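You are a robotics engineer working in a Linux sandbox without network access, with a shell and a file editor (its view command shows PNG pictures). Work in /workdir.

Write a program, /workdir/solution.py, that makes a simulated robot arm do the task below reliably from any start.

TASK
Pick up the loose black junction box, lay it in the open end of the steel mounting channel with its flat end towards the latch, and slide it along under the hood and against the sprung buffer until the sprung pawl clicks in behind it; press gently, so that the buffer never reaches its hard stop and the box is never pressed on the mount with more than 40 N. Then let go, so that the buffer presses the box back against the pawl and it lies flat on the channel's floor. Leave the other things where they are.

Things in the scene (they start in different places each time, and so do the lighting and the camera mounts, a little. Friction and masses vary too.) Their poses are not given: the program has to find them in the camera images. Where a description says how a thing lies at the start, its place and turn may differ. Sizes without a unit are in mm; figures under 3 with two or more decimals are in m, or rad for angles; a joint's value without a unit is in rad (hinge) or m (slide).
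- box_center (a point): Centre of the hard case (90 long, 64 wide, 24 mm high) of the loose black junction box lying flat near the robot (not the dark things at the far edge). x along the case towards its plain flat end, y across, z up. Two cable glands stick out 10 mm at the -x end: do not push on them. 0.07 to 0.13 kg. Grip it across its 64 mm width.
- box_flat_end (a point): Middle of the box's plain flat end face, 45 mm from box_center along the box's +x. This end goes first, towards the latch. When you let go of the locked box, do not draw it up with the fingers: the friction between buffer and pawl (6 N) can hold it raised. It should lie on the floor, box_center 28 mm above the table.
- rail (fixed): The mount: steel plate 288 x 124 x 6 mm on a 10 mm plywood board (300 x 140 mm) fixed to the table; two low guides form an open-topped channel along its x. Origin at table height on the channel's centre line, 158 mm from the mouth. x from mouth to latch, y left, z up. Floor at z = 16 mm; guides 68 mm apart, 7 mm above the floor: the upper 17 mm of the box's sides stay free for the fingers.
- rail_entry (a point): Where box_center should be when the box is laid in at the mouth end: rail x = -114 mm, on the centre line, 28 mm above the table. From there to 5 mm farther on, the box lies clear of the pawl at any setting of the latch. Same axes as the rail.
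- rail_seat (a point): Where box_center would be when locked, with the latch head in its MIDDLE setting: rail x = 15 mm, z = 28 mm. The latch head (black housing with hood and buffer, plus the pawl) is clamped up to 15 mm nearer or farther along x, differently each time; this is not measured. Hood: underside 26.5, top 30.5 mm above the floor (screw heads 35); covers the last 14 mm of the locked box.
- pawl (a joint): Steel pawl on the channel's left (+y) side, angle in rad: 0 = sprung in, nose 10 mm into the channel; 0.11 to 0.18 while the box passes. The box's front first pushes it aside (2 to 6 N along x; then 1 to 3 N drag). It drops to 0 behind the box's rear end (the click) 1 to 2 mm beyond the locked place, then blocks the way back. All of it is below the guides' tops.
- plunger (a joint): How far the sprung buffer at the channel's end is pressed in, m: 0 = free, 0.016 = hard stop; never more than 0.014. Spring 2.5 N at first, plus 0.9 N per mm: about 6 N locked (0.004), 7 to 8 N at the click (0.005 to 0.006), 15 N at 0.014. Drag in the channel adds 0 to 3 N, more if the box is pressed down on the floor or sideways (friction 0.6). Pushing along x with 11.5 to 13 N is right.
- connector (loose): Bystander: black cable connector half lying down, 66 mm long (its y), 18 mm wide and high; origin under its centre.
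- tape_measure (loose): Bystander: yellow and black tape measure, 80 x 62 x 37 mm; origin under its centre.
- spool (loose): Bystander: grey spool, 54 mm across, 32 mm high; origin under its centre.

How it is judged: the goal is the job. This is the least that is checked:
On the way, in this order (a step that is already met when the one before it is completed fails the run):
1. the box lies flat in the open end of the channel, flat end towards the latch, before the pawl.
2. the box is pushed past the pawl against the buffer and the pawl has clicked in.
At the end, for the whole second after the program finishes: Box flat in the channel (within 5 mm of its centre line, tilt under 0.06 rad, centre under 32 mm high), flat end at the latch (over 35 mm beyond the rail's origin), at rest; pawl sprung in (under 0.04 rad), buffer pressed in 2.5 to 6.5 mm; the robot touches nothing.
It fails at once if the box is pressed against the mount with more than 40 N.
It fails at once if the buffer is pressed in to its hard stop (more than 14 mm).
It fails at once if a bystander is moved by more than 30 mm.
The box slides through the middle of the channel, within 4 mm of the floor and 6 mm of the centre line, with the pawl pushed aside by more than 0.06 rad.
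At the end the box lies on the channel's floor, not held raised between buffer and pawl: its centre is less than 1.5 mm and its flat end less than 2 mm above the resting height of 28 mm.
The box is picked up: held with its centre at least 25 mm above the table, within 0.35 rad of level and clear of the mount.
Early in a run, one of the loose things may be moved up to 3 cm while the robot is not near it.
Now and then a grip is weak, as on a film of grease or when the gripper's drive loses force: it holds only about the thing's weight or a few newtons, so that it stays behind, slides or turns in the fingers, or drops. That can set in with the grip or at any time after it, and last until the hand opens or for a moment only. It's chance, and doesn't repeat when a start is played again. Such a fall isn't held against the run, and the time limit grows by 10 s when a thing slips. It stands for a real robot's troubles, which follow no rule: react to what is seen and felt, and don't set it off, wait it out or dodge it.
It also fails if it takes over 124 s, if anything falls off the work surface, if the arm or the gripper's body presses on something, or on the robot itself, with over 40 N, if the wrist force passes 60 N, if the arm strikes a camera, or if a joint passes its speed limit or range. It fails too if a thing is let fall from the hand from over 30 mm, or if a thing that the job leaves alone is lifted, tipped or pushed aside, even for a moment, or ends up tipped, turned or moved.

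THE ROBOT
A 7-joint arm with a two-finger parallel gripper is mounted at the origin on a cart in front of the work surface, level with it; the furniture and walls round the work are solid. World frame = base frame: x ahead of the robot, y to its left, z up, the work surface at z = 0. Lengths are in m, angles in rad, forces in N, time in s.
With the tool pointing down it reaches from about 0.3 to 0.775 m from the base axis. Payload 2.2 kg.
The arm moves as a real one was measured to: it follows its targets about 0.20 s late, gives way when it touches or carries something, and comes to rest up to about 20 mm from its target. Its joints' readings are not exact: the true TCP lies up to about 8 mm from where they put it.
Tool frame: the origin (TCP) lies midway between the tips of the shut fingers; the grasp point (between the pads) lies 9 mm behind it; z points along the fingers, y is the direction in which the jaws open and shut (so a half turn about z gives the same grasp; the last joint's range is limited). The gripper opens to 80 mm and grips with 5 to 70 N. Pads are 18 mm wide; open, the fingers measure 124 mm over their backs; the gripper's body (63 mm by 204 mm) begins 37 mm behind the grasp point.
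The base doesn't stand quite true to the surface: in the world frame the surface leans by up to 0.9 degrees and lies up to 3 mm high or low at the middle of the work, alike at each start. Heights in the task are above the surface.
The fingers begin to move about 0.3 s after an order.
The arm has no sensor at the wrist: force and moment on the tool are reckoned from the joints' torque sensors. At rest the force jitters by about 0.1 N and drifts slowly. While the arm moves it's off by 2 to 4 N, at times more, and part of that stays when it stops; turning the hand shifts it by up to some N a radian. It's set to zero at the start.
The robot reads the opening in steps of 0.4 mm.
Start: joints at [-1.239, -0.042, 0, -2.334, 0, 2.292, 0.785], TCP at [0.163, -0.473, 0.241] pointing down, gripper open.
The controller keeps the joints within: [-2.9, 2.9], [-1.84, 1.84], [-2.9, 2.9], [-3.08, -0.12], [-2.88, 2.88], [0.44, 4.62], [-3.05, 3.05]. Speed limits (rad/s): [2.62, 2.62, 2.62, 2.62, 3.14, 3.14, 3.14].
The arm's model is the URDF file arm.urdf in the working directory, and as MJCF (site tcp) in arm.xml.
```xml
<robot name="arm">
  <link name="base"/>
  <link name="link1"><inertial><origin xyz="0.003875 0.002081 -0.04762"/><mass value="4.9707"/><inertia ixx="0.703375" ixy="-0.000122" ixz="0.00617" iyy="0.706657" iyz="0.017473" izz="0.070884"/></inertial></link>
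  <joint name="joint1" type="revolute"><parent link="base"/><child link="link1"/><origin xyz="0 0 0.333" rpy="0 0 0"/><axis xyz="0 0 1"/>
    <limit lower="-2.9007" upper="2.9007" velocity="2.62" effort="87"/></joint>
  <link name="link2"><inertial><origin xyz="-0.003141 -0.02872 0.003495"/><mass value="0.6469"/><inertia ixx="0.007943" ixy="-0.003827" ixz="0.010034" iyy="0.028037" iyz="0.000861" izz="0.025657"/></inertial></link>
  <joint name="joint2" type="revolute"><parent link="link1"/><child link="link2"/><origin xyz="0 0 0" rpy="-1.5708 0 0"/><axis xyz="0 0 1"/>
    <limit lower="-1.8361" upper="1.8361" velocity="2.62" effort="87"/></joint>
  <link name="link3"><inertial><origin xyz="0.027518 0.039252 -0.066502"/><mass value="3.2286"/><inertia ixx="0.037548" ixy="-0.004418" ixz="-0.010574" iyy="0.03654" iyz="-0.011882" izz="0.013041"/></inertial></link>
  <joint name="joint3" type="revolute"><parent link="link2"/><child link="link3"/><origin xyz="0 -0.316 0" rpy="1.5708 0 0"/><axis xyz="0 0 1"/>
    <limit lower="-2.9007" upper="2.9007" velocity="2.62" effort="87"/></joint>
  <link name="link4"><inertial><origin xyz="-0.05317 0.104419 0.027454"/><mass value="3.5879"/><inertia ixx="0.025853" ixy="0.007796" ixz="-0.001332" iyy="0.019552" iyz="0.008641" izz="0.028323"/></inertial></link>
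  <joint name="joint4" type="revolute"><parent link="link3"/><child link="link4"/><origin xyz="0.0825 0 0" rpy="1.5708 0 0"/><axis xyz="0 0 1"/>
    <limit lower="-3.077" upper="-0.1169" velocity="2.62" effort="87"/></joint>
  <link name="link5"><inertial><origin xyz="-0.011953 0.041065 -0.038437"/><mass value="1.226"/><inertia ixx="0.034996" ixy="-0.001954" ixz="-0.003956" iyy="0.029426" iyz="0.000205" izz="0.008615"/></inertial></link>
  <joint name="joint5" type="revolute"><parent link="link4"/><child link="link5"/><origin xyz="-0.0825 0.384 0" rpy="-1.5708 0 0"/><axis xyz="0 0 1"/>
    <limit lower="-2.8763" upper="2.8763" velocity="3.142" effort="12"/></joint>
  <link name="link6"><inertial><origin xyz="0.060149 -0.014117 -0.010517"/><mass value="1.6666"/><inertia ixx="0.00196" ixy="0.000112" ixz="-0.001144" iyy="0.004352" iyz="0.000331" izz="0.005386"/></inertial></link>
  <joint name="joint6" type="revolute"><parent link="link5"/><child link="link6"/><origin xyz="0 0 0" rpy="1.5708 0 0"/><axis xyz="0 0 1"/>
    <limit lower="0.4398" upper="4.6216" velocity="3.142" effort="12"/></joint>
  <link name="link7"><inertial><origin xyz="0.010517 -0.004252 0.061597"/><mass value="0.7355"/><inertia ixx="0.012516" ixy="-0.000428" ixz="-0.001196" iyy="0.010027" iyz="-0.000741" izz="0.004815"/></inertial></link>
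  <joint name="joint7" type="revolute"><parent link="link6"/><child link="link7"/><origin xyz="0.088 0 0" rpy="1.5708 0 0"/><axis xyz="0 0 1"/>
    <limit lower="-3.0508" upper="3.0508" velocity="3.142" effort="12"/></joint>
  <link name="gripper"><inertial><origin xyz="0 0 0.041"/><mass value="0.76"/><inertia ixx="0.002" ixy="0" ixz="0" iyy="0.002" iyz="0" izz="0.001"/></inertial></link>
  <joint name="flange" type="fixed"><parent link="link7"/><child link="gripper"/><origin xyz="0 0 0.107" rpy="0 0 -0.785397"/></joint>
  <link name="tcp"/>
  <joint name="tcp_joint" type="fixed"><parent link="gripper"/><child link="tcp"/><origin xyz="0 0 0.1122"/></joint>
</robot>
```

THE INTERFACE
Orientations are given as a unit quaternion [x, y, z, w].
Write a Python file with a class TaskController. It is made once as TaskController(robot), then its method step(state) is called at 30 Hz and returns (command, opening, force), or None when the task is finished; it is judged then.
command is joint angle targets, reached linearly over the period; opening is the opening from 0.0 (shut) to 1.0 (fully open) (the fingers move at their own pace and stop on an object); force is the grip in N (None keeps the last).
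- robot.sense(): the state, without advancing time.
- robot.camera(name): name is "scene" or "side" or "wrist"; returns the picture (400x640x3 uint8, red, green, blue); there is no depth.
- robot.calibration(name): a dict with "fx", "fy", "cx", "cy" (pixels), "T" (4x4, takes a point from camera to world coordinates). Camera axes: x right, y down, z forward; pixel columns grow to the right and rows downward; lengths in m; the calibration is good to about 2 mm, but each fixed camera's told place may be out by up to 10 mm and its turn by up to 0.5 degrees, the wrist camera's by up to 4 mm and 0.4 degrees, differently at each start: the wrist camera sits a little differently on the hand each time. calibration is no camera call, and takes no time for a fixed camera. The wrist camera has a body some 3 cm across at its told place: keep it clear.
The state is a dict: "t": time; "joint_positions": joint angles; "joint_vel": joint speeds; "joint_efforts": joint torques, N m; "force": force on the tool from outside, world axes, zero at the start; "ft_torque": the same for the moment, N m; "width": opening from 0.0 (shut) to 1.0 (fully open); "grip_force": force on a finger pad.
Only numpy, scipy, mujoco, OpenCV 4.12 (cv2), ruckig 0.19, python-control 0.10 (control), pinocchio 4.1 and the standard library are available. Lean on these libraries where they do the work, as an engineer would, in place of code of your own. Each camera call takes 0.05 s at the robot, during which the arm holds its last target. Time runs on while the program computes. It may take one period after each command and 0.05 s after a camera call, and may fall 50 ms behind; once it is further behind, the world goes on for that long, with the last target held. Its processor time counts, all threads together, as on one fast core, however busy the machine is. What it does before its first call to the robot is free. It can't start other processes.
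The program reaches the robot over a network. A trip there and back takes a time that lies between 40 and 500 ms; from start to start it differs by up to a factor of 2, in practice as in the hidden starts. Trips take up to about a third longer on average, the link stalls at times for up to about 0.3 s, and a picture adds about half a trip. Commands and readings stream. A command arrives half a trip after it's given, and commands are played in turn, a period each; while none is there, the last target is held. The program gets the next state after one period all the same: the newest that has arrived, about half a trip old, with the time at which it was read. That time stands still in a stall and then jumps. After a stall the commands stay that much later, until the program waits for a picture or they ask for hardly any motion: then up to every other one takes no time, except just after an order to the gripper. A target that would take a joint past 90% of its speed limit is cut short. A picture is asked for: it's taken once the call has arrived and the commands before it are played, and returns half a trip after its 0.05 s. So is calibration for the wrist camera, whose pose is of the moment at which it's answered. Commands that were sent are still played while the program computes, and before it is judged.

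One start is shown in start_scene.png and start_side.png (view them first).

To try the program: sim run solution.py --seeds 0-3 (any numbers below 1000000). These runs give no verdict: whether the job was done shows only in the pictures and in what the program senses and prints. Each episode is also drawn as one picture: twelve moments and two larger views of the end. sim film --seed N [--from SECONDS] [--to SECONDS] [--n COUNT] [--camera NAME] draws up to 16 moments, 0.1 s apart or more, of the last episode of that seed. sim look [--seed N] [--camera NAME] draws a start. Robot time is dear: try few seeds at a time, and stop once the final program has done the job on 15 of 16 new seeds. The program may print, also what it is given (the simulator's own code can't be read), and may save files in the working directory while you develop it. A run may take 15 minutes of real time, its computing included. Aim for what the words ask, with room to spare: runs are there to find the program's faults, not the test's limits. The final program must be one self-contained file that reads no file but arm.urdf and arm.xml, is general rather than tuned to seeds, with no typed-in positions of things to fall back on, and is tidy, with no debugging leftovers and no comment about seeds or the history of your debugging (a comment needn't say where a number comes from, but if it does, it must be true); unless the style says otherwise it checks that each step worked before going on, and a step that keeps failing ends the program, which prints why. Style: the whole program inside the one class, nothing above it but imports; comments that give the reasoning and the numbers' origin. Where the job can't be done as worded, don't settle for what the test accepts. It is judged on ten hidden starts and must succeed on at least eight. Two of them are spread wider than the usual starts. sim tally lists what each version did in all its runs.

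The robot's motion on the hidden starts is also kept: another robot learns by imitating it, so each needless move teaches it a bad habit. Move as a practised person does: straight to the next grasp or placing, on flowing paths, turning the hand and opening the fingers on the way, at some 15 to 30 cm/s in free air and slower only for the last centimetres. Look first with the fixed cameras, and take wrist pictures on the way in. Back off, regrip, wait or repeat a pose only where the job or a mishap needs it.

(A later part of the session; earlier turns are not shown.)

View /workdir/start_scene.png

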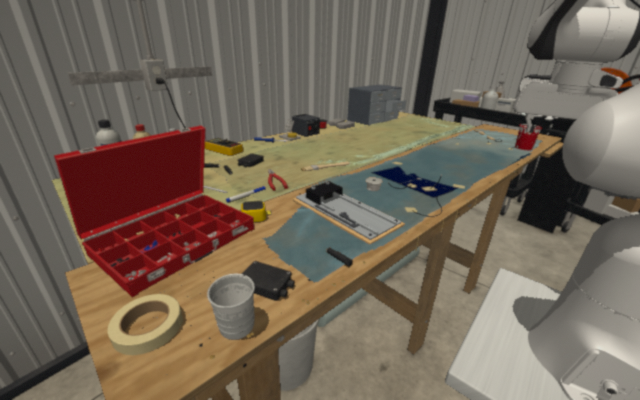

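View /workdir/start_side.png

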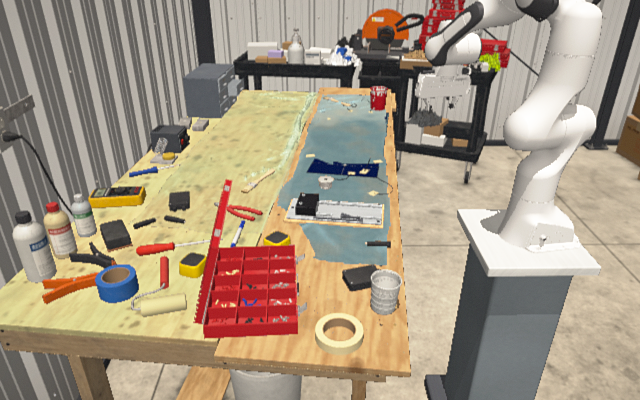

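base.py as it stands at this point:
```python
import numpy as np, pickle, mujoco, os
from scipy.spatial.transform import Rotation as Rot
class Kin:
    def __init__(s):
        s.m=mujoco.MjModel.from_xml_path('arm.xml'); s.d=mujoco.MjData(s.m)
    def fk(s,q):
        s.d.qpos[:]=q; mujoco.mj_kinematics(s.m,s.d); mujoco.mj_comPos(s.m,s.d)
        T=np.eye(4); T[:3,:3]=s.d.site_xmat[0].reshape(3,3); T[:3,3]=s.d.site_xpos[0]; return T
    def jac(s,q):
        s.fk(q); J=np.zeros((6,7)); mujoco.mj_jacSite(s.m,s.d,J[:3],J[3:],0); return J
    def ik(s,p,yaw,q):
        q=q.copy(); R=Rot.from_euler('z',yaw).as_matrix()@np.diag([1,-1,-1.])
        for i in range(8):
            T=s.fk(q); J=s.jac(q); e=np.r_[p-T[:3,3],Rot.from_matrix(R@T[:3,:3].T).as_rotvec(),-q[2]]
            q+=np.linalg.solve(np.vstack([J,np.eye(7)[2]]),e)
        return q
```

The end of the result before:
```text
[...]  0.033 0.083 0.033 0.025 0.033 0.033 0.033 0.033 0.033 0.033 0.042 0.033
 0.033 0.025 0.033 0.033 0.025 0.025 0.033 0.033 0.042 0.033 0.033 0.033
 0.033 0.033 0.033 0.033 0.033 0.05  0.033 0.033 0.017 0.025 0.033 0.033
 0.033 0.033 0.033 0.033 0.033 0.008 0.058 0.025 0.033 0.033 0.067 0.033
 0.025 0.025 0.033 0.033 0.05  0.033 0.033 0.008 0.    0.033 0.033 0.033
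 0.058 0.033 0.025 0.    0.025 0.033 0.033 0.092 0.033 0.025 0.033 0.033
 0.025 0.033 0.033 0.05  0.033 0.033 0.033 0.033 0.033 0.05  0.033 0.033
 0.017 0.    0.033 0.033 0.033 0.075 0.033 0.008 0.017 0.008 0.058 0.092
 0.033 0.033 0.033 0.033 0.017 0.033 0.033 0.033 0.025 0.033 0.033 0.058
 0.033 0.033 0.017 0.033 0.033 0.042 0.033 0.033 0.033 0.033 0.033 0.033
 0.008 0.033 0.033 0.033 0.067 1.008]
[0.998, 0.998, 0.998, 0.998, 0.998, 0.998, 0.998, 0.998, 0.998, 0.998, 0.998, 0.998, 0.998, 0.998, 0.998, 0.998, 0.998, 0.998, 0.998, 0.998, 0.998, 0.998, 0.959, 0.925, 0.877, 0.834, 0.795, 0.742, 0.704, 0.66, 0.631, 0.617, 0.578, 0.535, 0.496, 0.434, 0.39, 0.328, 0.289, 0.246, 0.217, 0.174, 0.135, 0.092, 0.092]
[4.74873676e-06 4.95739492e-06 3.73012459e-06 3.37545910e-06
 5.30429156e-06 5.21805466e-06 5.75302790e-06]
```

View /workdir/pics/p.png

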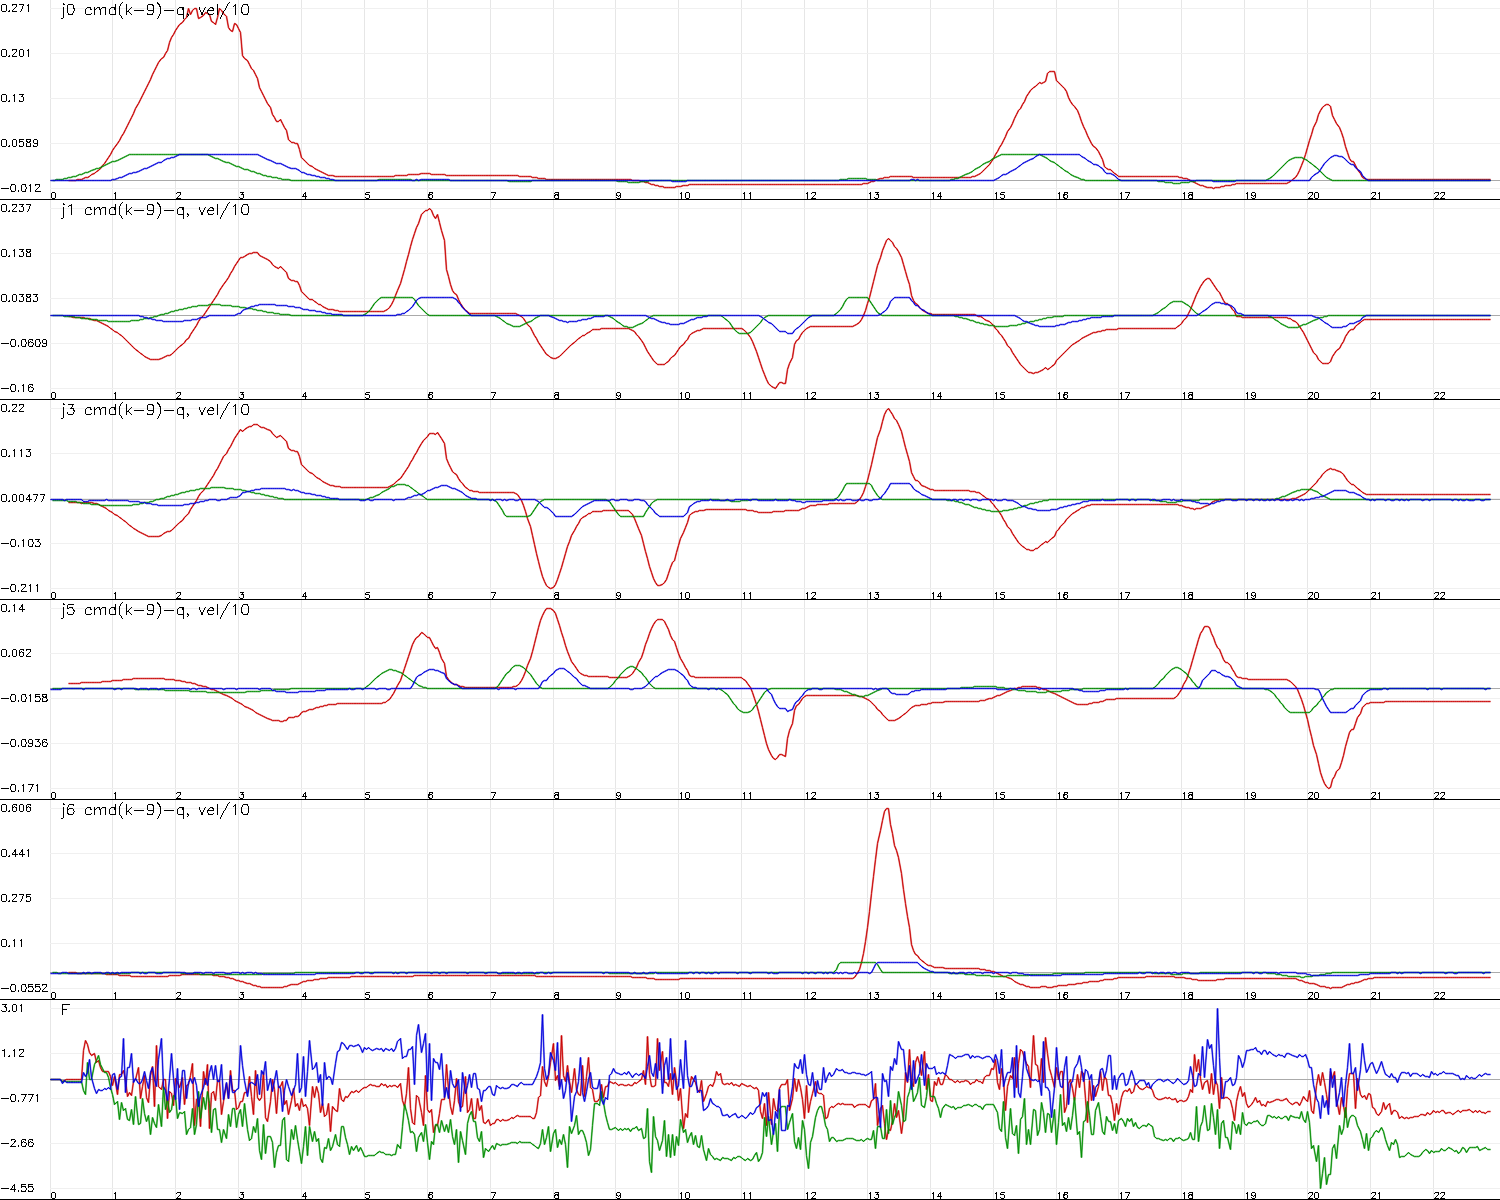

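```bash
cd /workdir; cat > a1.py <<'E'
from base import *
np.set_printoptions(precision=2,suppress=True,linewidth=200)
L,P=pickle.load(open('d/sv5.pkl','rb')); k=Kin()
t=np.array([l[0]['t'] for l in L])
for im,c,st in P[:-1]:
    i=np.searchsorted(t,st['t']-0.3)-1; q=st['joint_positions']; e=L[i][1]-q; J=k.jac(q)
    k.d.qvel[:]=0; mujoco.mj_forward(k.m,k.d)
    for kx,kr in [(750,15),(400,15)]:
      K=J.T@np.diag([kx]*3+[kr]*3)@J+np.diag([40,30,50,25,35,25,10.])
      print(K@e,end=' ')
    print(st['joint_efforts']-k.d.qfrc_bias)
E
python a1.py
```

```text
[ 0.72 -2.56  0.2   4.27 -0.1   0.62 -0.38] [ 0.61 -1.22  0.09  2.59 -0.13  0.02 -0.38] [ 1.78 -0.05  1.3   1.87  0.59 -0.2  -0.03]
[ 0.87 -3.3   0.32  4.49 -0.09  1.83 -0.24] [ 0.67 -1.8   0.1   2.71 -0.11  1.12 -0.24] [ 1.83 -1.89  1.77  3.07  0.93  1.14  0.38]
[-0.87 -4.71 -1.27  1.69 -0.24  1.24 -0.31] [-0.37 -3.08 -0.72  0.77 -0.2   1.06 -0.31] [ 0.48 -2.57  0.49  0.22  0.29  0.81 -0.07]
[-1.35 -4.08 -1.23  1.47 -0.19  1.29 -0.38] [-0.76 -2.75 -0.58  0.69 -0.18  1.09 -0.38] [ 0.36 -2.67  1.13  0.22  0.61  0.66 -0.01]
[-1.36 -3.14 -1.14  1.01 -0.26 -0.1  -0.36] [-0.77 -2.04 -0.53  0.46 -0.21 -0.16 -0.36] [-0.01 -1.93  0.47  0.79  0.56 -0.01  0.09]
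[ 1.24 -2.77  1.17  3.8   0.26  0.59  0.35] [ 0.66 -1.43  0.56  2.26  0.21  0.03  0.35] [ 1.2  -0.44  1.12  1.78  0.23 -0.37  0.37]
[ 0.6  -4.02  0.08  1.28 -0.19 -0.28 -0.38] [ 0.54 -2.58  0.03  0.58 -0.19 -0.32 -0.38] [ 0.85 -3.04  0.5   1.73  0.29  0.34 -0.06]
[-1.   -2.88 -0.89  3.49 -0.23  1.9  -0.38] [-0.54 -1.75 -0.39  2.03 -0.2   1.36 -0.38] [-0.51 -1.3  -0.19  2.07  0.18  1.44 -0.07]
[ 0.06 -3.62 -0.14  3.5  -0.2   0.32 -0.38] [ 0.16 -2.06 -0.03  2.02 -0.19 -0.1  -0.38] [ 0.25 -2.65  0.14  3.67  0.69  0.83  0.21]
```

```bash
cd /workdir; cat base.py > probe2.py; cat >> probe2.py <<'E'
class TaskController:
    def __init__(s, robot):
        s.r=robot; s.k=Kin(); s.g=s.run(); s.log=[]
    def step(s, st):
        s.st=st
        try: q=next(s.g)
        except StopIteration:
            pickle.dump(s.log,open('d/id_%d.pkl'%os.getpid(),'wb')); return None
        s.log.append((st,q.copy())); return q,1.,40
    def run(s):
        rg=np.random.default_rng(os.getpid()); q=s.st['joint_positions'].copy()
        for c,yaw in [((.5,.1,.16),0.2),((.48,-.15,.12),-.2),((.66,-.15,.13),0)]:
            qb=s.k.ik(np.array(c),yaw,np.array([0,.3,0,-2.2,0,2.5,.8]))
            for i in range(7):
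                q1=qb+rg.uniform(-1,1,7)*[.08,.05,.07,.06,.08,.1,.15]
                n=int(max(np.abs(q1-q).max()*2,rg.uniform(.6,1.4))*30)
                for j in range(1,n+1):
                    u=j/n; yield q+(q1-q)*u**3*(10-15*u+6*u*u)
                q=q1
                for j in range(12): yield q
        for j in range(20): yield q
E
sim run probe2.py --seeds 6-7; ls d
```

```text
seed 6: ran (31.75 s)
  peaks (forces smoothed over 0.04 s; joint_speed as a share of its limit): {'wrist_N': 3.25, 'joint_speed': 0.37}
seed 7: ran (32.86 s)
  peaks (forces smoothed over 0.04 s; joint_speed as a share of its limit): {'wrist_N': 2.87, 'joint_speed': 0.37}
seed 6 drawn, picture: /workdir/pics/film_17_6.png
seed 7 drawn, picture: /workdir/pics/film_17_7.png
2 run
id_1245.pkl
id_1246.pkl
st_0.pkl
st_1.pkl
st_10.pkl
st_11.pkl
st_12.pkl
st_13.pkl
st_2.pkl
st_3.pkl
st_4.pkl
st_5.pkl
st_6.pkl
st_7.pkl
st_8.pkl
st_9.pkl
sv.pkl
sv5.pkl
```

```bash
cd /workdir; cat > a2.py <<'E'
from base import *
import sys,matplotlib; matplotlib.use('Agg'); import matplotlib.pyplot as plt
from scipy.optimize import least_squares
from scipy.interpolate import UnivariateSpline
from scipy.signal import lfilter, savgol_filter
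np.set_printoptions(precision=3,suppress=True,linewidth=200); k=Kin()
fig,ax=plt.subplots(7,2,figsize=(18,14))
for col,fn in enumerate(['d/id_1245.pkl','d/id_1246.pkl']):
    L=pickle.load(open(fn,'rb')); C=np.array([l[1] for l in L]); tc=np.arange(len(C))/30
    t=np.array([l[0]['t'] for l in L]); lag=tc-t; t,i=np.unique(t,return_index=True)
    q=np.array([L[j][0]['joint_positions'] for j in i])
    tt=np.arange(0,t[-1],1/60)
    from scipy.interpolate import CubicSpline
    Q=CubicSpline(t,q)(tt); V=savgol_filter(Q,7,3,deriv=1,delta=1/60,axis=0); A=savgol_filter(Q,11,3,deriv=2,delta=1/60,axis=0)
    J=np.array([k.jac(x) for x in Q]); MA=[];G=[]
    for x,a in zip(Q,A):
        k.d.qpos[:]=x; mujoco.mj_forward(k.m,k.d); r=np.zeros(7); mujoco.mj_mulM(k.m,k.d,r,a); MA.append(r); G.append(k.d.qfrc_bias.copy())
    MA=np.array(MA); kn=np.arange(0,t[-1]+1.5,1.5); mov=np.abs(V)>0.012
    def tau(p):
        Kx,Kr=750,p[0]; Kq=p[1:8]; Dx,Dr=p[8:10]; Dq=p[10:17]; f=p[17:24]; b=p[24:31]; m=p[31]; tf=p[32]; ms=p[33]; d=np.interp(tt,kn,p[34:])
        c=np.stack([np.interp(tt-d,tc,C[:,j]) for j in range(7)],1)
        a=np.exp(-1/60/max(tf,1e-3)); c=lfilter([1-a],[1,-a],c-c[0],axis=0)+c[0]
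        e=c-Q
        w=np.einsum('nij,nj->ni',J,e)*([Kx]*3+[Kr]*3)-np.einsum('nij,nj->ni',J,V)*([Dx]*3+[Dr]*3); w[:,2]-=m
        return np.einsum('nij,ni->nj',J,w)+Kq*e-Dq*V-b-ms*MA,f
    sc=np.array([1,1,1,1,.4,.4,.3])
    def res(p):
        T,f=tau(p); r=np.where(mov,T-f*np.sign(V),0.3*np.maximum(np.abs(T)-f,0))/sc
        return np.r_[r.ravel(),np.diff(p[34:])*30,(p[4]/25-1)*100]
    p0=np.r_[15,40,30,50,25,35,25,10,37,2,4,6,5,5,3,2,1,1,1,1,1,.3,.5,.38,np.zeros(7),5,.05,1,np.full(len(kn),.2)]
    r=least_squares(res,p0,loss='soft_l1',f_scale=.1,x_scale=np.abs(p0)+.5,max_nfev=60); p=r.x
    print('Kr',p[0],'Kq',p[1:8],'\nD',p[8:17],'\nf',p[17:24],'\nb',p[24:31],'m',p[31:34],'\nd',p[34:],r.cost,np.median(lag))
    T,f=tau(p)
    for j in range(7): ax[j,col].plot(tt,T[:,j],lw=.8); ax[j,col].plot(tt,np.where(mov[:,j],f[j]*np.sign(V[:,j]),np.nan),'r'); ax[j,col].set_ylim(-2.5*f[j],2.5*f[j])
plt.tight_layout(); plt.savefig('pics/p.png',dpi=90)
E
OMP_NUM_THREADS=1 python a2.py
```

View /workdir/pics/p.png

```text
Kr 0.9991564512846 Kq [-8.087 67.105 28.3   25.012  0.791 71.346  0.594] 
D [40.637  0.083 -0.887 11.471 -1.11   5.696 -0.812  2.621  0.028] 
f [0.353 1.598 0.688 1.384 0.148 1.428 0.025] 
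b [-0.091 -0.3   -0.058  0.272  0.01   0.245 -0.   ] m [6.345 0.117 1.351] 
d [0.151 0.273 0.296 0.185 0.225 0.243 0.253 0.226 0.389 0.129 0.226 0.242 0.193 0.245 0.207 0.228 0.172 0.243 0.218 0.219 0.228 0.169] 234.9649025422454 0.12503333333333444
Kr -0.2714990090143257 Kq [ 2.052 38.473 59.131 25.006 19.003 59.683 -0.177] 
D [39.197 -0.027  0.5    9.279  2.284  2.85   0.763  1.441 -0.023] 
f [ 0.958  1.544  1.037  1.598  0.465  1.298 -0.001] 
b [ 0.244  1.694  0.309 -0.912  0.003 -0.004 -0.   ] m [9.196 0.102 1.265] 
d [-0.028  0.366  0.349  0.136  0.206  0.206  0.222  0.176  0.209  0.209  0.386  0.161  0.338  0.154  0.279  0.19   0.177  0.178  0.177  0.189  0.185  0.185] 237.57114124323414 0.09996666666666698
```

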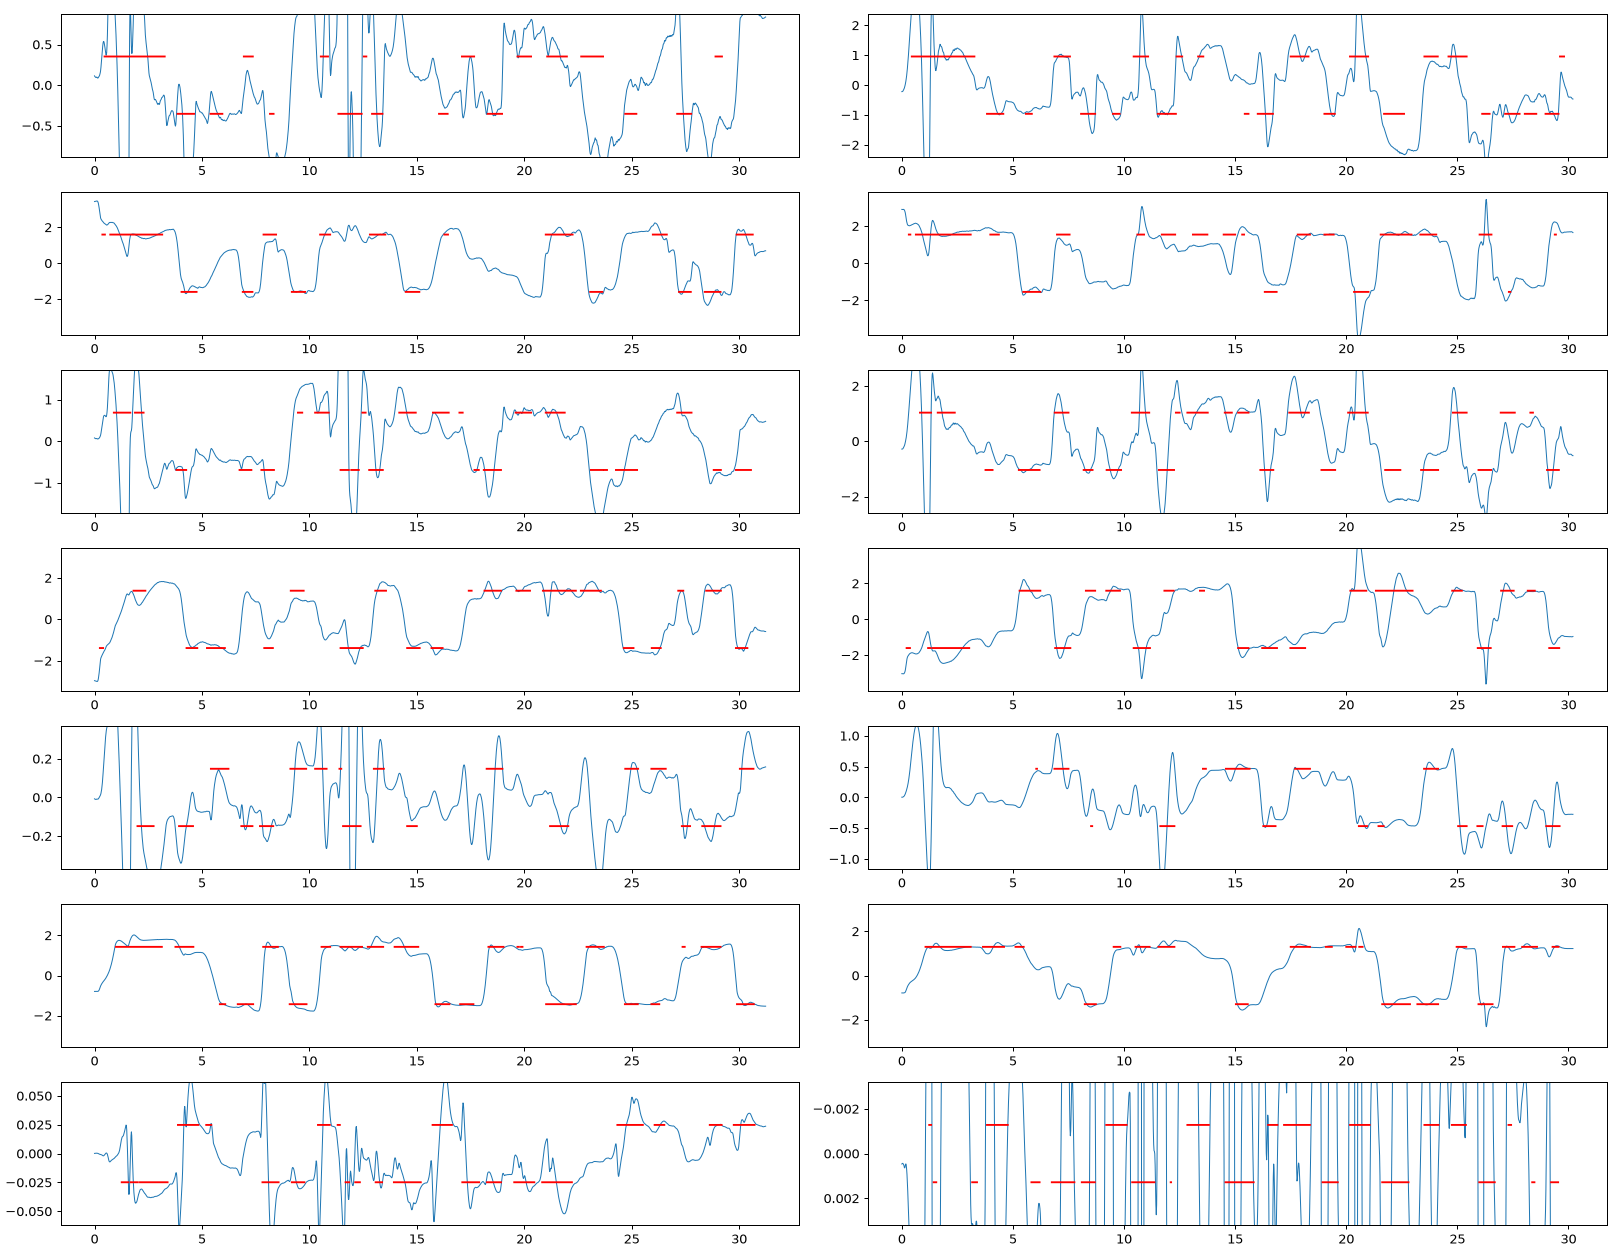

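```bash
cd /workdir; cat > a3.py <<'E'
from base import *
from scipy.optimize import least_squares
np.set_printoptions(precision=3,suppress=True,linewidth=200); k=Kin()
R=[]
for n,fn in enumerate(['d/id_1245.pkl','d/id_1246.pkl','d/sv5.pkl']):
    L=pickle.load(open(fn,'rb')); L=L[0] if n==2 else L
    C=np.array([l[1] for l in L]); q=np.array([l[0]['joint_positions'] for l in L]);t=np.array([l[0]['t'] for l in L])
    still=np.abs(np.diff(C,axis=0)).max(1)==0
    ends=[i for i in range(len(still)-1) if still[i] and not still[i+1]]
    for i in ends:
        w=range(i+3,i+16) if n<2 else [i+2]
        sp=[np.abs(q[j+2]-q[j-1]).max()/max(t[j+2]-t[j-1],1e-6)+(t[j+2]-t[j-1]<.05) for j in w]; j=w[int(np.argmin(sp))]
        dq=q[j]-q[j-(18 if n<2 else 30)]; s=np.sign(dq)*(np.abs(dq)>0.003)
        R.append((n,q[j],C[i]-q[j],s,min(sp)))
print(np.array([r[4] for r in R]))
Q=np.array([r[1] for r in R]);E=np.array([r[2] for r in R]);S=np.array([r[3] for r in R]);J=np.array([k.jac(x) for x in Q]);N=np.array([r[0] for r in R])
G=[]
for x in Q: k.d.qpos[:]=x; mujoco.mj_forward(k.m,k.d); G.append(k.d.qfrc_bias.copy())
G=np.array(G)
def tau(p):
    w=np.einsum('nij,nj->ni',J,E)*([p[0]]*3+[p[1]]*3); w[:,2]-=p[23]
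    return np.einsum('nij,ni->nj',J,w)+p[2:9]*E-p[16:23]-p[24]*G,p[9:16]
p0=np.r_[750,15,40,30,50,25,35,25,10,1,1,1,1,.3,.5,.38,np.zeros(7),5,0]
for free in [range(9,24),[0]+list(range(9,24)),[0,1]+list(range(9,25)),[0,1,2,3,4,6,7,8]+list(range(9,24))]:
    free=list(free)
    def res(x):
        p=p0.copy(); p[free]=x; T,f=tau(p); return np.where(S!=0,T/f-S,np.maximum(np.abs(T/f)-1,0)).ravel()
    r=least_squares(res,p0[free],loss='soft_l1',f_scale=.1,x_scale=np.abs(p0[free])+.5); p=p0.copy(); p[free]=r.x
    print('K',p[:9],'f',p[9:16],'b',p[16:],r.cost,np.sqrt((r.fun.reshape(-1,7)**2).mean(0)))
    if len(free)==16: T,f=tau(p); O=np.c_[N,T/f,S]
print(O.round(2))
E
OMP_NUM_THREADS=1 python a3.py
```

```text
[0.001 0.003 0.    0.002 0.003 0.001 0.002 0.011 0.    0.    0.002 0.002 0.    0.002 0.005 0.    0.002 0.    0.001 0.001 0.002 0.002 0.    0.002 0.    0.001 0.003 0.    0.    0.002 0.004 0.    0.001
 0.001 0.005 0.001 0.    0.004 0.005 0.001 0.    0.    0.001 0.    0.    0.001 0.    0.   ]
K [750.  15.  40.  30.  50.  25.  35.  25.  10.] f [1.199 1.409 1.394 1.505 0.882 1.026 0.369] b [ 0.018  1.125  0.274 -0.231  0.062  0.202 -0.013  8.568  0.   ] 7.487330766922834 [0.8   0.398 0.696 0.379 0.085 0.342 0.155]
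K [262.904  15.     40.     30.     50.     25.     35.     25.     10.   ] f [0.596 0.763 0.775 0.747 0.841 0.71  0.369] b [ 0.002 -0.477  0.262  0.395  0.059  0.236 -0.013  2.046  0.   ] 5.848524422124557 [0.776 0.335 0.64  0.353 0.051 0.104 0.155]
K [258.394   9.53   40.     30.     50.     25.     35.     25.     10.   ] f [0.602 0.716 0.755 0.709 0.783 0.641 0.297] b [-0.045 -0.239  0.222  0.23   0.05   0.167 -0.009  2.075  0.003] 5.614186513847236 [0.754 0.32  0.614 0.327 0.053 0.108 0.18 ]
K [367.263   4.333  64.609  45.411  71.357  25.     20.866  42.45    3.033] f [0.989 0.998 1.055 0.858 0.471 0.921 0.109] b [-0.118 -0.211  0.274  0.173  0.029  0.124 -0.004  3.244  0.   ] 5.33214792942794 [0.73  0.325 0.591 0.306 0.079 0.113 0.156]
[[ 0.    0.58  0.92 -0.44  1.26 -1.01  1.11 -1.03  1.    1.    0.    0.   -0.    1.   -1.  ]
 [ 0.   -0.69 -1.06 -0.54 -0.69 -1.01  0.96  1.   -1.   -1.   -0.   -1.   -1.    1.    1.  ]
 [ 0.   -0.61  0.62 -0.56 -1.15  0.94 -0.99 -0.55 -0.   -0.   -0.   -1.    1.   -1.    0.  ]
 [ 0.    0.85 -0.55 -1.52  0.28 -1.03 -1.08  0.88  1.   -1.   -1.    0.   -1.   -1.   -0.  ]
 [ 0.   -0.46  0.24 -0.57 -0.04 -1.08  1.01 -1.03 -1.    1.   -1.   -1.   -1.    1.   -1.  ]
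 [ 0.    0.12 -0.52  1.01  0.29  1.03 -1.09 -0.98 -0.   -1.    1.    1.    1.   -1.   -1.  ]
 [ 0.   -0.45  0.77 -0.28 -0.31  1.01  0.98  1.    1.    1.    1.   -0.    1.    1.    1.  ]
 [ 0.    0.87  0.38  0.47 -0.71 -0.86  0.94 -0.08 -1.   -0.   -1.   -1.   -1.    1.   -1.  ]
 [ 0.    0.2   0.84 -0.15  1.06  0.96  0.98 -0.8  -1.    1.   -1.    1.    1.    1.   -1.  ]
 [ 0.   -0.22 -1.06  0.54 -0.79 -1.    0.9  -1.01 -0.   -1.    0.   -1.   -1.    1.   -1.  ]
 [ 0.   -1.66  1.31  0.55 -1.06 -0.87 -1.02  1.   -1.    1.    1.   -0.    0.   -1.    1.  ]
 [ 0.    1.06  0.56 -0.93  0.4   0.68 -1.03 -1.01  1.   -0.   -1.    1.   -0.   -1.   -1.  ]
 [ 0.    0.3  -0.5   0.01  0.97  0.97  1.05 -0.78 -1.   -0.   -1.    1.    1.    1.   -1.  ]
 [ 0.    0.68 -1.14  0.36  1.01 -0.06  1.03 -1.01  1.   -0.    1.    1.    0.    0.   -1.  ]
 [ 0.    0.35  1.38  0.18  0.74 -1.01 -1.   -1.01  0.    1.    0.    1.   -1.   -1.   -1.  ]
 [ 0.    0.47 -0.92 -1.37  0.85 -0.67  1.04 -0.18  1.   -1.   -1.    0.   -0.    1.    0.  ]
 [ 0.   -0.54  1.11 -0.69 -1.09  0.98 -0.96  1.01 -0.    0.   -1.   -0.    1.   -1.    1.  ]
 [ 0.   -0.84  0.65  0.28 -0.32  1.01 -0.85  1.01 -0.    1.    0.   -0.    1.   -0.    1.  ]
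 [ 0.   -1.33 -0.24  0.73 -0.45 -1.    0.72 -0.2  -1.   -1.    1.   -0.   -1.    0.    0.  ]
 [ 0.    0.33 -1.09 -1.76  1.05 -1.02  1.12  0.99  1.   -1.   -1.    1.   -1.    1.    1.  ]
 [ 1.    0.77  1.02 -0.19 -0.65 -0.14  0.95 -1.04  1.    1.   -0.   -1.    0.    1.   -1.  ]
 [ 1.   -0.77  0.97 -0.62 -0.33 -0.08  1.02  0.99 -1.    0.   -0.    0.   -0.    1.    1.  ]
 [ 1.   -0.39 -0.79 -0.45  0.84  0.93  0.45 -0.97 -0.   -1.   -1.    1.    0.    0.   -1.  ]
 [ 1.   -0.    0.66 -0.12 -0.67  0.96 -0.35 -1.01  1.    1.    1.   -1.    1.   -0.   -1.  ]
 [ 1.    0.65 -0.07  0.36  0.42 -0.97 -0.99 -0.85 -1.   -0.   -1.    1.   -0.   -1.   -1.  ]
 [ 1.   -0.46 -0.69 -0.65  1.02 -0.55  1.03  1.03 -1.   -0.   -1.    1.   -0.    1.    1.  ]
 [ 1.    0.5   0.69  0.28 -0.51 -0.73  1.01 -1.09  1.    0.    1.   -1.   -0.    1.   -1.  ]
 [ 1.    0.38  0.6   0.07  1.09 -0.73  1.1   0.75 -1.    1.   -1.    1.   -1.    1.   -0.  ]
 [ 1.    0.6   1.05  0.42  0.99  1.04  0.43  1.    0.    1.    1.    0.    1.    0.    1.  ]
 [ 1.   -0.92  1.31  1.16 -1.23  0.97 -1.04 -1.04 -1.    0.    1.   -1.    1.   -1.   -1.  ]
 [ 1.    0.28 -0.9  -0.22 -0.99 -0.96  0.45  1.   -1.   -1.   -1.   -1.   -1.    0.    1.  ]
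 [ 1.    0.59  0.88  0.35 -0.52  1.05  0.99  0.99  1.    1.    1.   -0.    1.    1.    1.  ]
 [ 1.    0.07  0.96 -0.21 -0.16  0.47  0.99 -1.02 -1.    1.   -1.    0.   -0.    0.   -1.  ]
 [ 1.   -0.22 -0.88 -0.28  0.76 -0.94  0.93  1.    1.   -1.    1.    1.   -1.    0.    1.  ]
 [ 1.   -1.02  1.16 -1.    1.19 -1.05 -0.69 -0.99 -0.    1.   -0.    1.    0.   -1.   -1.  ]
 [ 1.    1.07  1.   -1.22  0.57  1.04 -0.85  1.01  1.    1.   -1.   -0.    1.   -1.    1.  ]
 [ 1.   -1.45 -1.34 -0.67  0.97 -1.02  1.03  0.8   1.   -0.    1.    0.   -1.    1.    1.  ]
 [ 1.    0.1  -0.1  -0.57 -0.52 -1.05 -1.22 -1.04 -1.    1.   -1.   -1.   -0.   -1.   -1.  ]
 [ 1.   -1.27 -0.67  0.88  0.73 -0.97  0.92  0.62 -1.   -0.    1.    1.   -1.    1.    1.  ]
 [ 1.   -0.86 -0.9   0.93  0.96 -0.57  1.   -0.89 -1.   -0.    1.    1.   -0.    1.   -0.  ]
 [ 2.    0.95  1.19 -0.27  0.86 -0.23 -0.89 -0.99  1.    1.    0.    1.    0.   -1.   -1.  ]
 [ 2.    0.99  0.7  -0.32  1.08 -0.22  0.62 -0.62  1.    1.    0.    1.    0.    1.    0.  ]
 [ 2.   -0.31 -1.   -1.01 -1.02 -0.29  0.82 -0.8   0.   -1.   -0.   -1.    0.    1.    0.  ]
 [ 2.   -0.9  -0.96 -0.75 -0.88 -0.28  0.84 -1.01 -1.   -1.   -1.   -1.    0.    1.   -1.  ]
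 [ 2.   -0.91 -0.19 -0.7  -1.2  -0.3  -0.85 -0.99 -0.   -1.    0.   -1.    0.   -1.   -0.  ]
 [ 2.    0.71  0.94  0.06  0.67  0.17 -0.85  1.04  0.    1.   -0.    1.   -0.   -1.    1.  ]
 [ 2.    0.88 -0.7  -0.33 -1.13 -0.3  -1.06 -1.    1.   -1.    0.   -0.    0.   -1.   -1.  ]
 [ 2.   -0.62  0.21 -0.6   0.52 -0.3   1.05 -1.   -1.    1.   -1.   -1.    0.    1.   -1.  ]]
```

```bash
cd /workdir; which gcc cc clang g++; pip list 2>/dev/null | head -60
cat > a4.py <<'E'
from base import *
import matplotlib; matplotlib.use('Agg'); import matplotlib.pyplot as plt
from scipy.interpolate import CubicSpline
np.set_printoptions(precision=3,suppress=True,linewidth=200); k=Kin()
dt=1/120; NS=190; seg=[]
for n,fn in enumerate(['d/id_1245.pkl','d/id_1246.pkl']):
    L=pickle.load(open(fn,'rb'))
    C=np.array([l[1] for l in L]); q=np.array([l[0]['joint_positions'] for l in L]);t=np.array([l[0]['t'] for l in L]); tc=np.arange(len(C))/30
    tu,iu=np.unique(t,return_index=True); cs=CubicSpline(tu,q[iu])
    still=np.abs(np.diff(C,axis=0)).max(1)==0
    for i in [i for i in range(len(still)-1) if still[i] and not still[i+1]]:
        t0=tc[i]+0.2; tt=t0+np.arange(NS)*dt
        if tt[-1]>t[-1]: continue
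        Q=cs(tt)
        if np.ptp(Q,axis=0).max()>0.35: continue
        Ms=[];Js=[];Gs=[]
        for x in Q:
            Js.append(k.jac(x)); mujoco.mj_forward(k.m,k.d); M=np.zeros((7,7))
            for j in range(7):
                r=np.zeros(7); mujoco.mj_mulM(k.m,k.d,r,np.eye(7)[j]); M[j]=r
            Ms.append(M); Gs.append(k.d.qfrc_bias.copy())
        seg.append((Q,cs(t0,1),np.array(Js),np.array(Ms),np.array(Gs),tt,tc,C,n))
Q,V0,J,M,G=[np.array([s[i] for s in seg]) for i in range(5)]; S=len(seg); print(S)
JJ=np.einsum('stki,stkj->stij',J[:,:,:3],J[:,:,:3]); JR=np.einsum('stki,stkj->stij',J[:,:,3:],J[:,:,3:]); I=np.eye(7)
def sim(P,Dl):
    B=len(P); g=lambda i:P[:,i,None,None,None]
    c=np.array([[np.stack([np.interp(s[5]-d,s[6],s[7][:,j]) for j in range(7)],1) for s,d in zip(seg,dl)] for dl in Dl])
    q=np.tile(Q[:,0],(B,1,1)); v=np.tile(V0,(B,1,1)); out=[]; cf=c[:,:,0].copy(); fr=np.zeros_like(q); f=P[:,None,18:25]*dt
    for i in range(NS):
        out.append(q); cf+=(c[:,:,i]-cf)*(1-np.exp(-dt/P[:,33,None,None]))
        K=g(0)*JJ[:,i]+g(1)*JR[:,i]+P[:,None,2:9,None]*I; D=g(9)*JJ[:,i]+g(10)*JR[:,i]+P[:,None,11:18,None]*I
        tau=(K@(cf-q)[...,None])[...,0]-P[:,None,25:32]-P[:,32,None,None]*J[:,i,2]-P[:,34,None,None]*G[:,i]
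        A=np.linalg.inv(M[:,i]+dt*D); v=(A@((M[:,i]@v[...,None])[...,0]+dt*tau+fr)[...,None])[...,0]
        for it in range(5):
            for j in range(7):
                n=np.clip(fr[...,j]-v[...,j]/A[...,j,j],-f[...,j],f[...,j]); v+=A[...,j]*(n-fr[...,j])[...,None]; fr[...,j]=n
        q=q+dt*v
    return (np.stack(out,2)-Q)[:,:,::3]*[2,2,2,2,1,1,.7]
p=np.r_[400,15,40,30,50,25,35,25,10,37,2,4,6,5,5,3,2,1,.8,1,.9,1,.85,.8,.37,0,0,.2,.2,0,.2,0,4,.08,0]; d=np.full(S,.2)
h=np.abs(p)*.01+.004; h[34]=3e-4; h[33]=.002; n=len(p); p0=p.copy(); pr=1/(np.abs(p)*.5+.4)*0.004; pr[34]=.1
for it in range(18):
    P=np.vstack([p,p+np.diag(h),p]); Dl=np.tile(d,(n+2,1)); Dl[-1]+=.004; R=sim(P,Dl); r=R[0]
    Jm=np.zeros(r.shape+(n+S,)); Jm[...,:n]=np.moveaxis((R[1:-1]-r)/h[:,None,None,None],0,-1)
    for s in range(S): Jm[s,...,n+s]=(R[-1,s]-r[s])/.004
    w=1/np.sqrt(1+(r.ravel()/.002)**2); A=Jm.reshape(-1,n+S)*w[:,None]; H=A.T@A; b=-A.T@(r.ravel()*w)
    H[:n,:n]+=np.diag(pr**2); b[:n]-=pr**2*(p-p0)
    if it<3: x=np.r_[np.zeros(n),b[n:]/np.diag(H)[n:]]
    else: x=np.linalg.solve(H+1e-4*np.diag(np.diag(H)),b)
    p=p+x[:n]; d=d+x[n:]; p[33]=max(p[33],.005); p[9:18]=np.maximum(p[9:18],0)
    print(it,np.median(np.abs(r)),np.sqrt((r**2).mean((0,1)))*1e3)
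print('K',p[:9],'\nD',p[9:18],'\nf',p[18:25],'\nb',p[25:32],p[32:],'\n',d); np.save('d/p.npy',p)
fig,ax=plt.subplots(7,1,figsize=(18,12))
for j in range(7): ax[j].plot(r[:,:,j].ravel(),lw=.7)
plt.tight_layout(); plt.savefig('pics/p.png',dpi=80)
E
time OMP_NUM_THREADS=1 python a4.py
```

```text
35
0 0.0012211107390554372 [4.559 4.318 6.561 5.927 2.193 3.851 3.509]
1 0.0010118276502330743 [3.383 3.774 4.444 5.138 1.899 3.35  2.861]
2 0.0009743108874270072 [3.352 3.653 4.173 5.017 1.847 3.278 2.757]
3 0.0009599099270120814 [3.397 3.625 4.075 4.986 1.824 3.261 2.708]
4 0.0005275553464308413 [2.645 2.183 2.76  3.039 1.397 1.51  2.582]
5 0.0004550168236434893 [2.467 1.871 2.51  2.621 1.281 1.173 2.534]
6 0.0004531642632739474 [2.393 1.75  2.472 2.479 1.23  1.152 2.488]
7 0.00044713862554045524 [2.367 1.712 2.461 2.424 1.2   1.148 2.432]
8 0.00044484420784796086 [2.351 1.717 2.455 2.398 1.174 1.146 2.385]
9 0.00043168659513134235 [2.345 1.738 2.447 2.382 1.15  1.144 2.341]
10 0.00042361281574576637 [2.343 1.771 2.437 2.362 1.131 1.14  2.313]
11 0.00042069351292584045 [2.339 1.815 2.425 2.338 1.119 1.135 2.307]
12 0.00041913954093830696 [2.335 1.863 2.414 2.313 1.117 1.13  2.327]
13 0.00041926814636795984 [2.332 1.908 2.404 2.29  1.124 1.127 2.366]
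14 0.0004158072767781195 [2.33  1.943 2.394 2.273 1.135 1.126 2.407]
15 0.00041578445957979153 [2.328 1.965 2.383 2.26  1.145 1.127 2.438]
16 0.00041376536129196593 [2.329 1.977 2.369 2.251 1.152 1.128 2.453]
17 0.0004137596112679387 [2.332 1.981 2.354 2.245 1.157 1.128 2.457]
K [411.274  16.814  43.393  40.844  46.462  32.736  50.105  37.103  14.338] 
D [40.812  2.353  5.656  8.84   5.804  7.55   4.948  3.567  1.838] 
f [0.78  1.229 0.73  0.909 1.166 0.887 0.452] 
b [-0.005 -0.101  0.138  0.26   0.063  0.294 -0.022] [3.889 0.031 0.004] 
 [0.239 0.217 0.243 0.254 0.252 0.224 0.228 0.213 0.253 0.226 0.223 0.237 0.23  0.229 0.264 0.229 0.241 0.253 0.19  0.191 0.22  0.21  0.212 0.201 0.201 0.389 0.2   0.315 0.185 0.219 0.194 0.182 0.185
 0.184 0.193]
which: no gcc in (/usr/local/sbin:/usr/local/bin:/usr/sbin:/usr/bin:/sbin:/bin)
which: no cc in (/usr/local/sbin:/usr/local/bin:/usr/sbin:/usr/bin:/sbin:/bin)
which: no clang in (/usr/local/sbin:/usr/local/bin:/usr/sbin:/usr/bin:/sbin:/bin)
which: no g++ in (/usr/local/sbin:/usr/local/bin:/usr/sbin:/usr/bin:/sbin:/bin)

real	0m28.716s
user	0m28.405s
sys	0m0.288s
```

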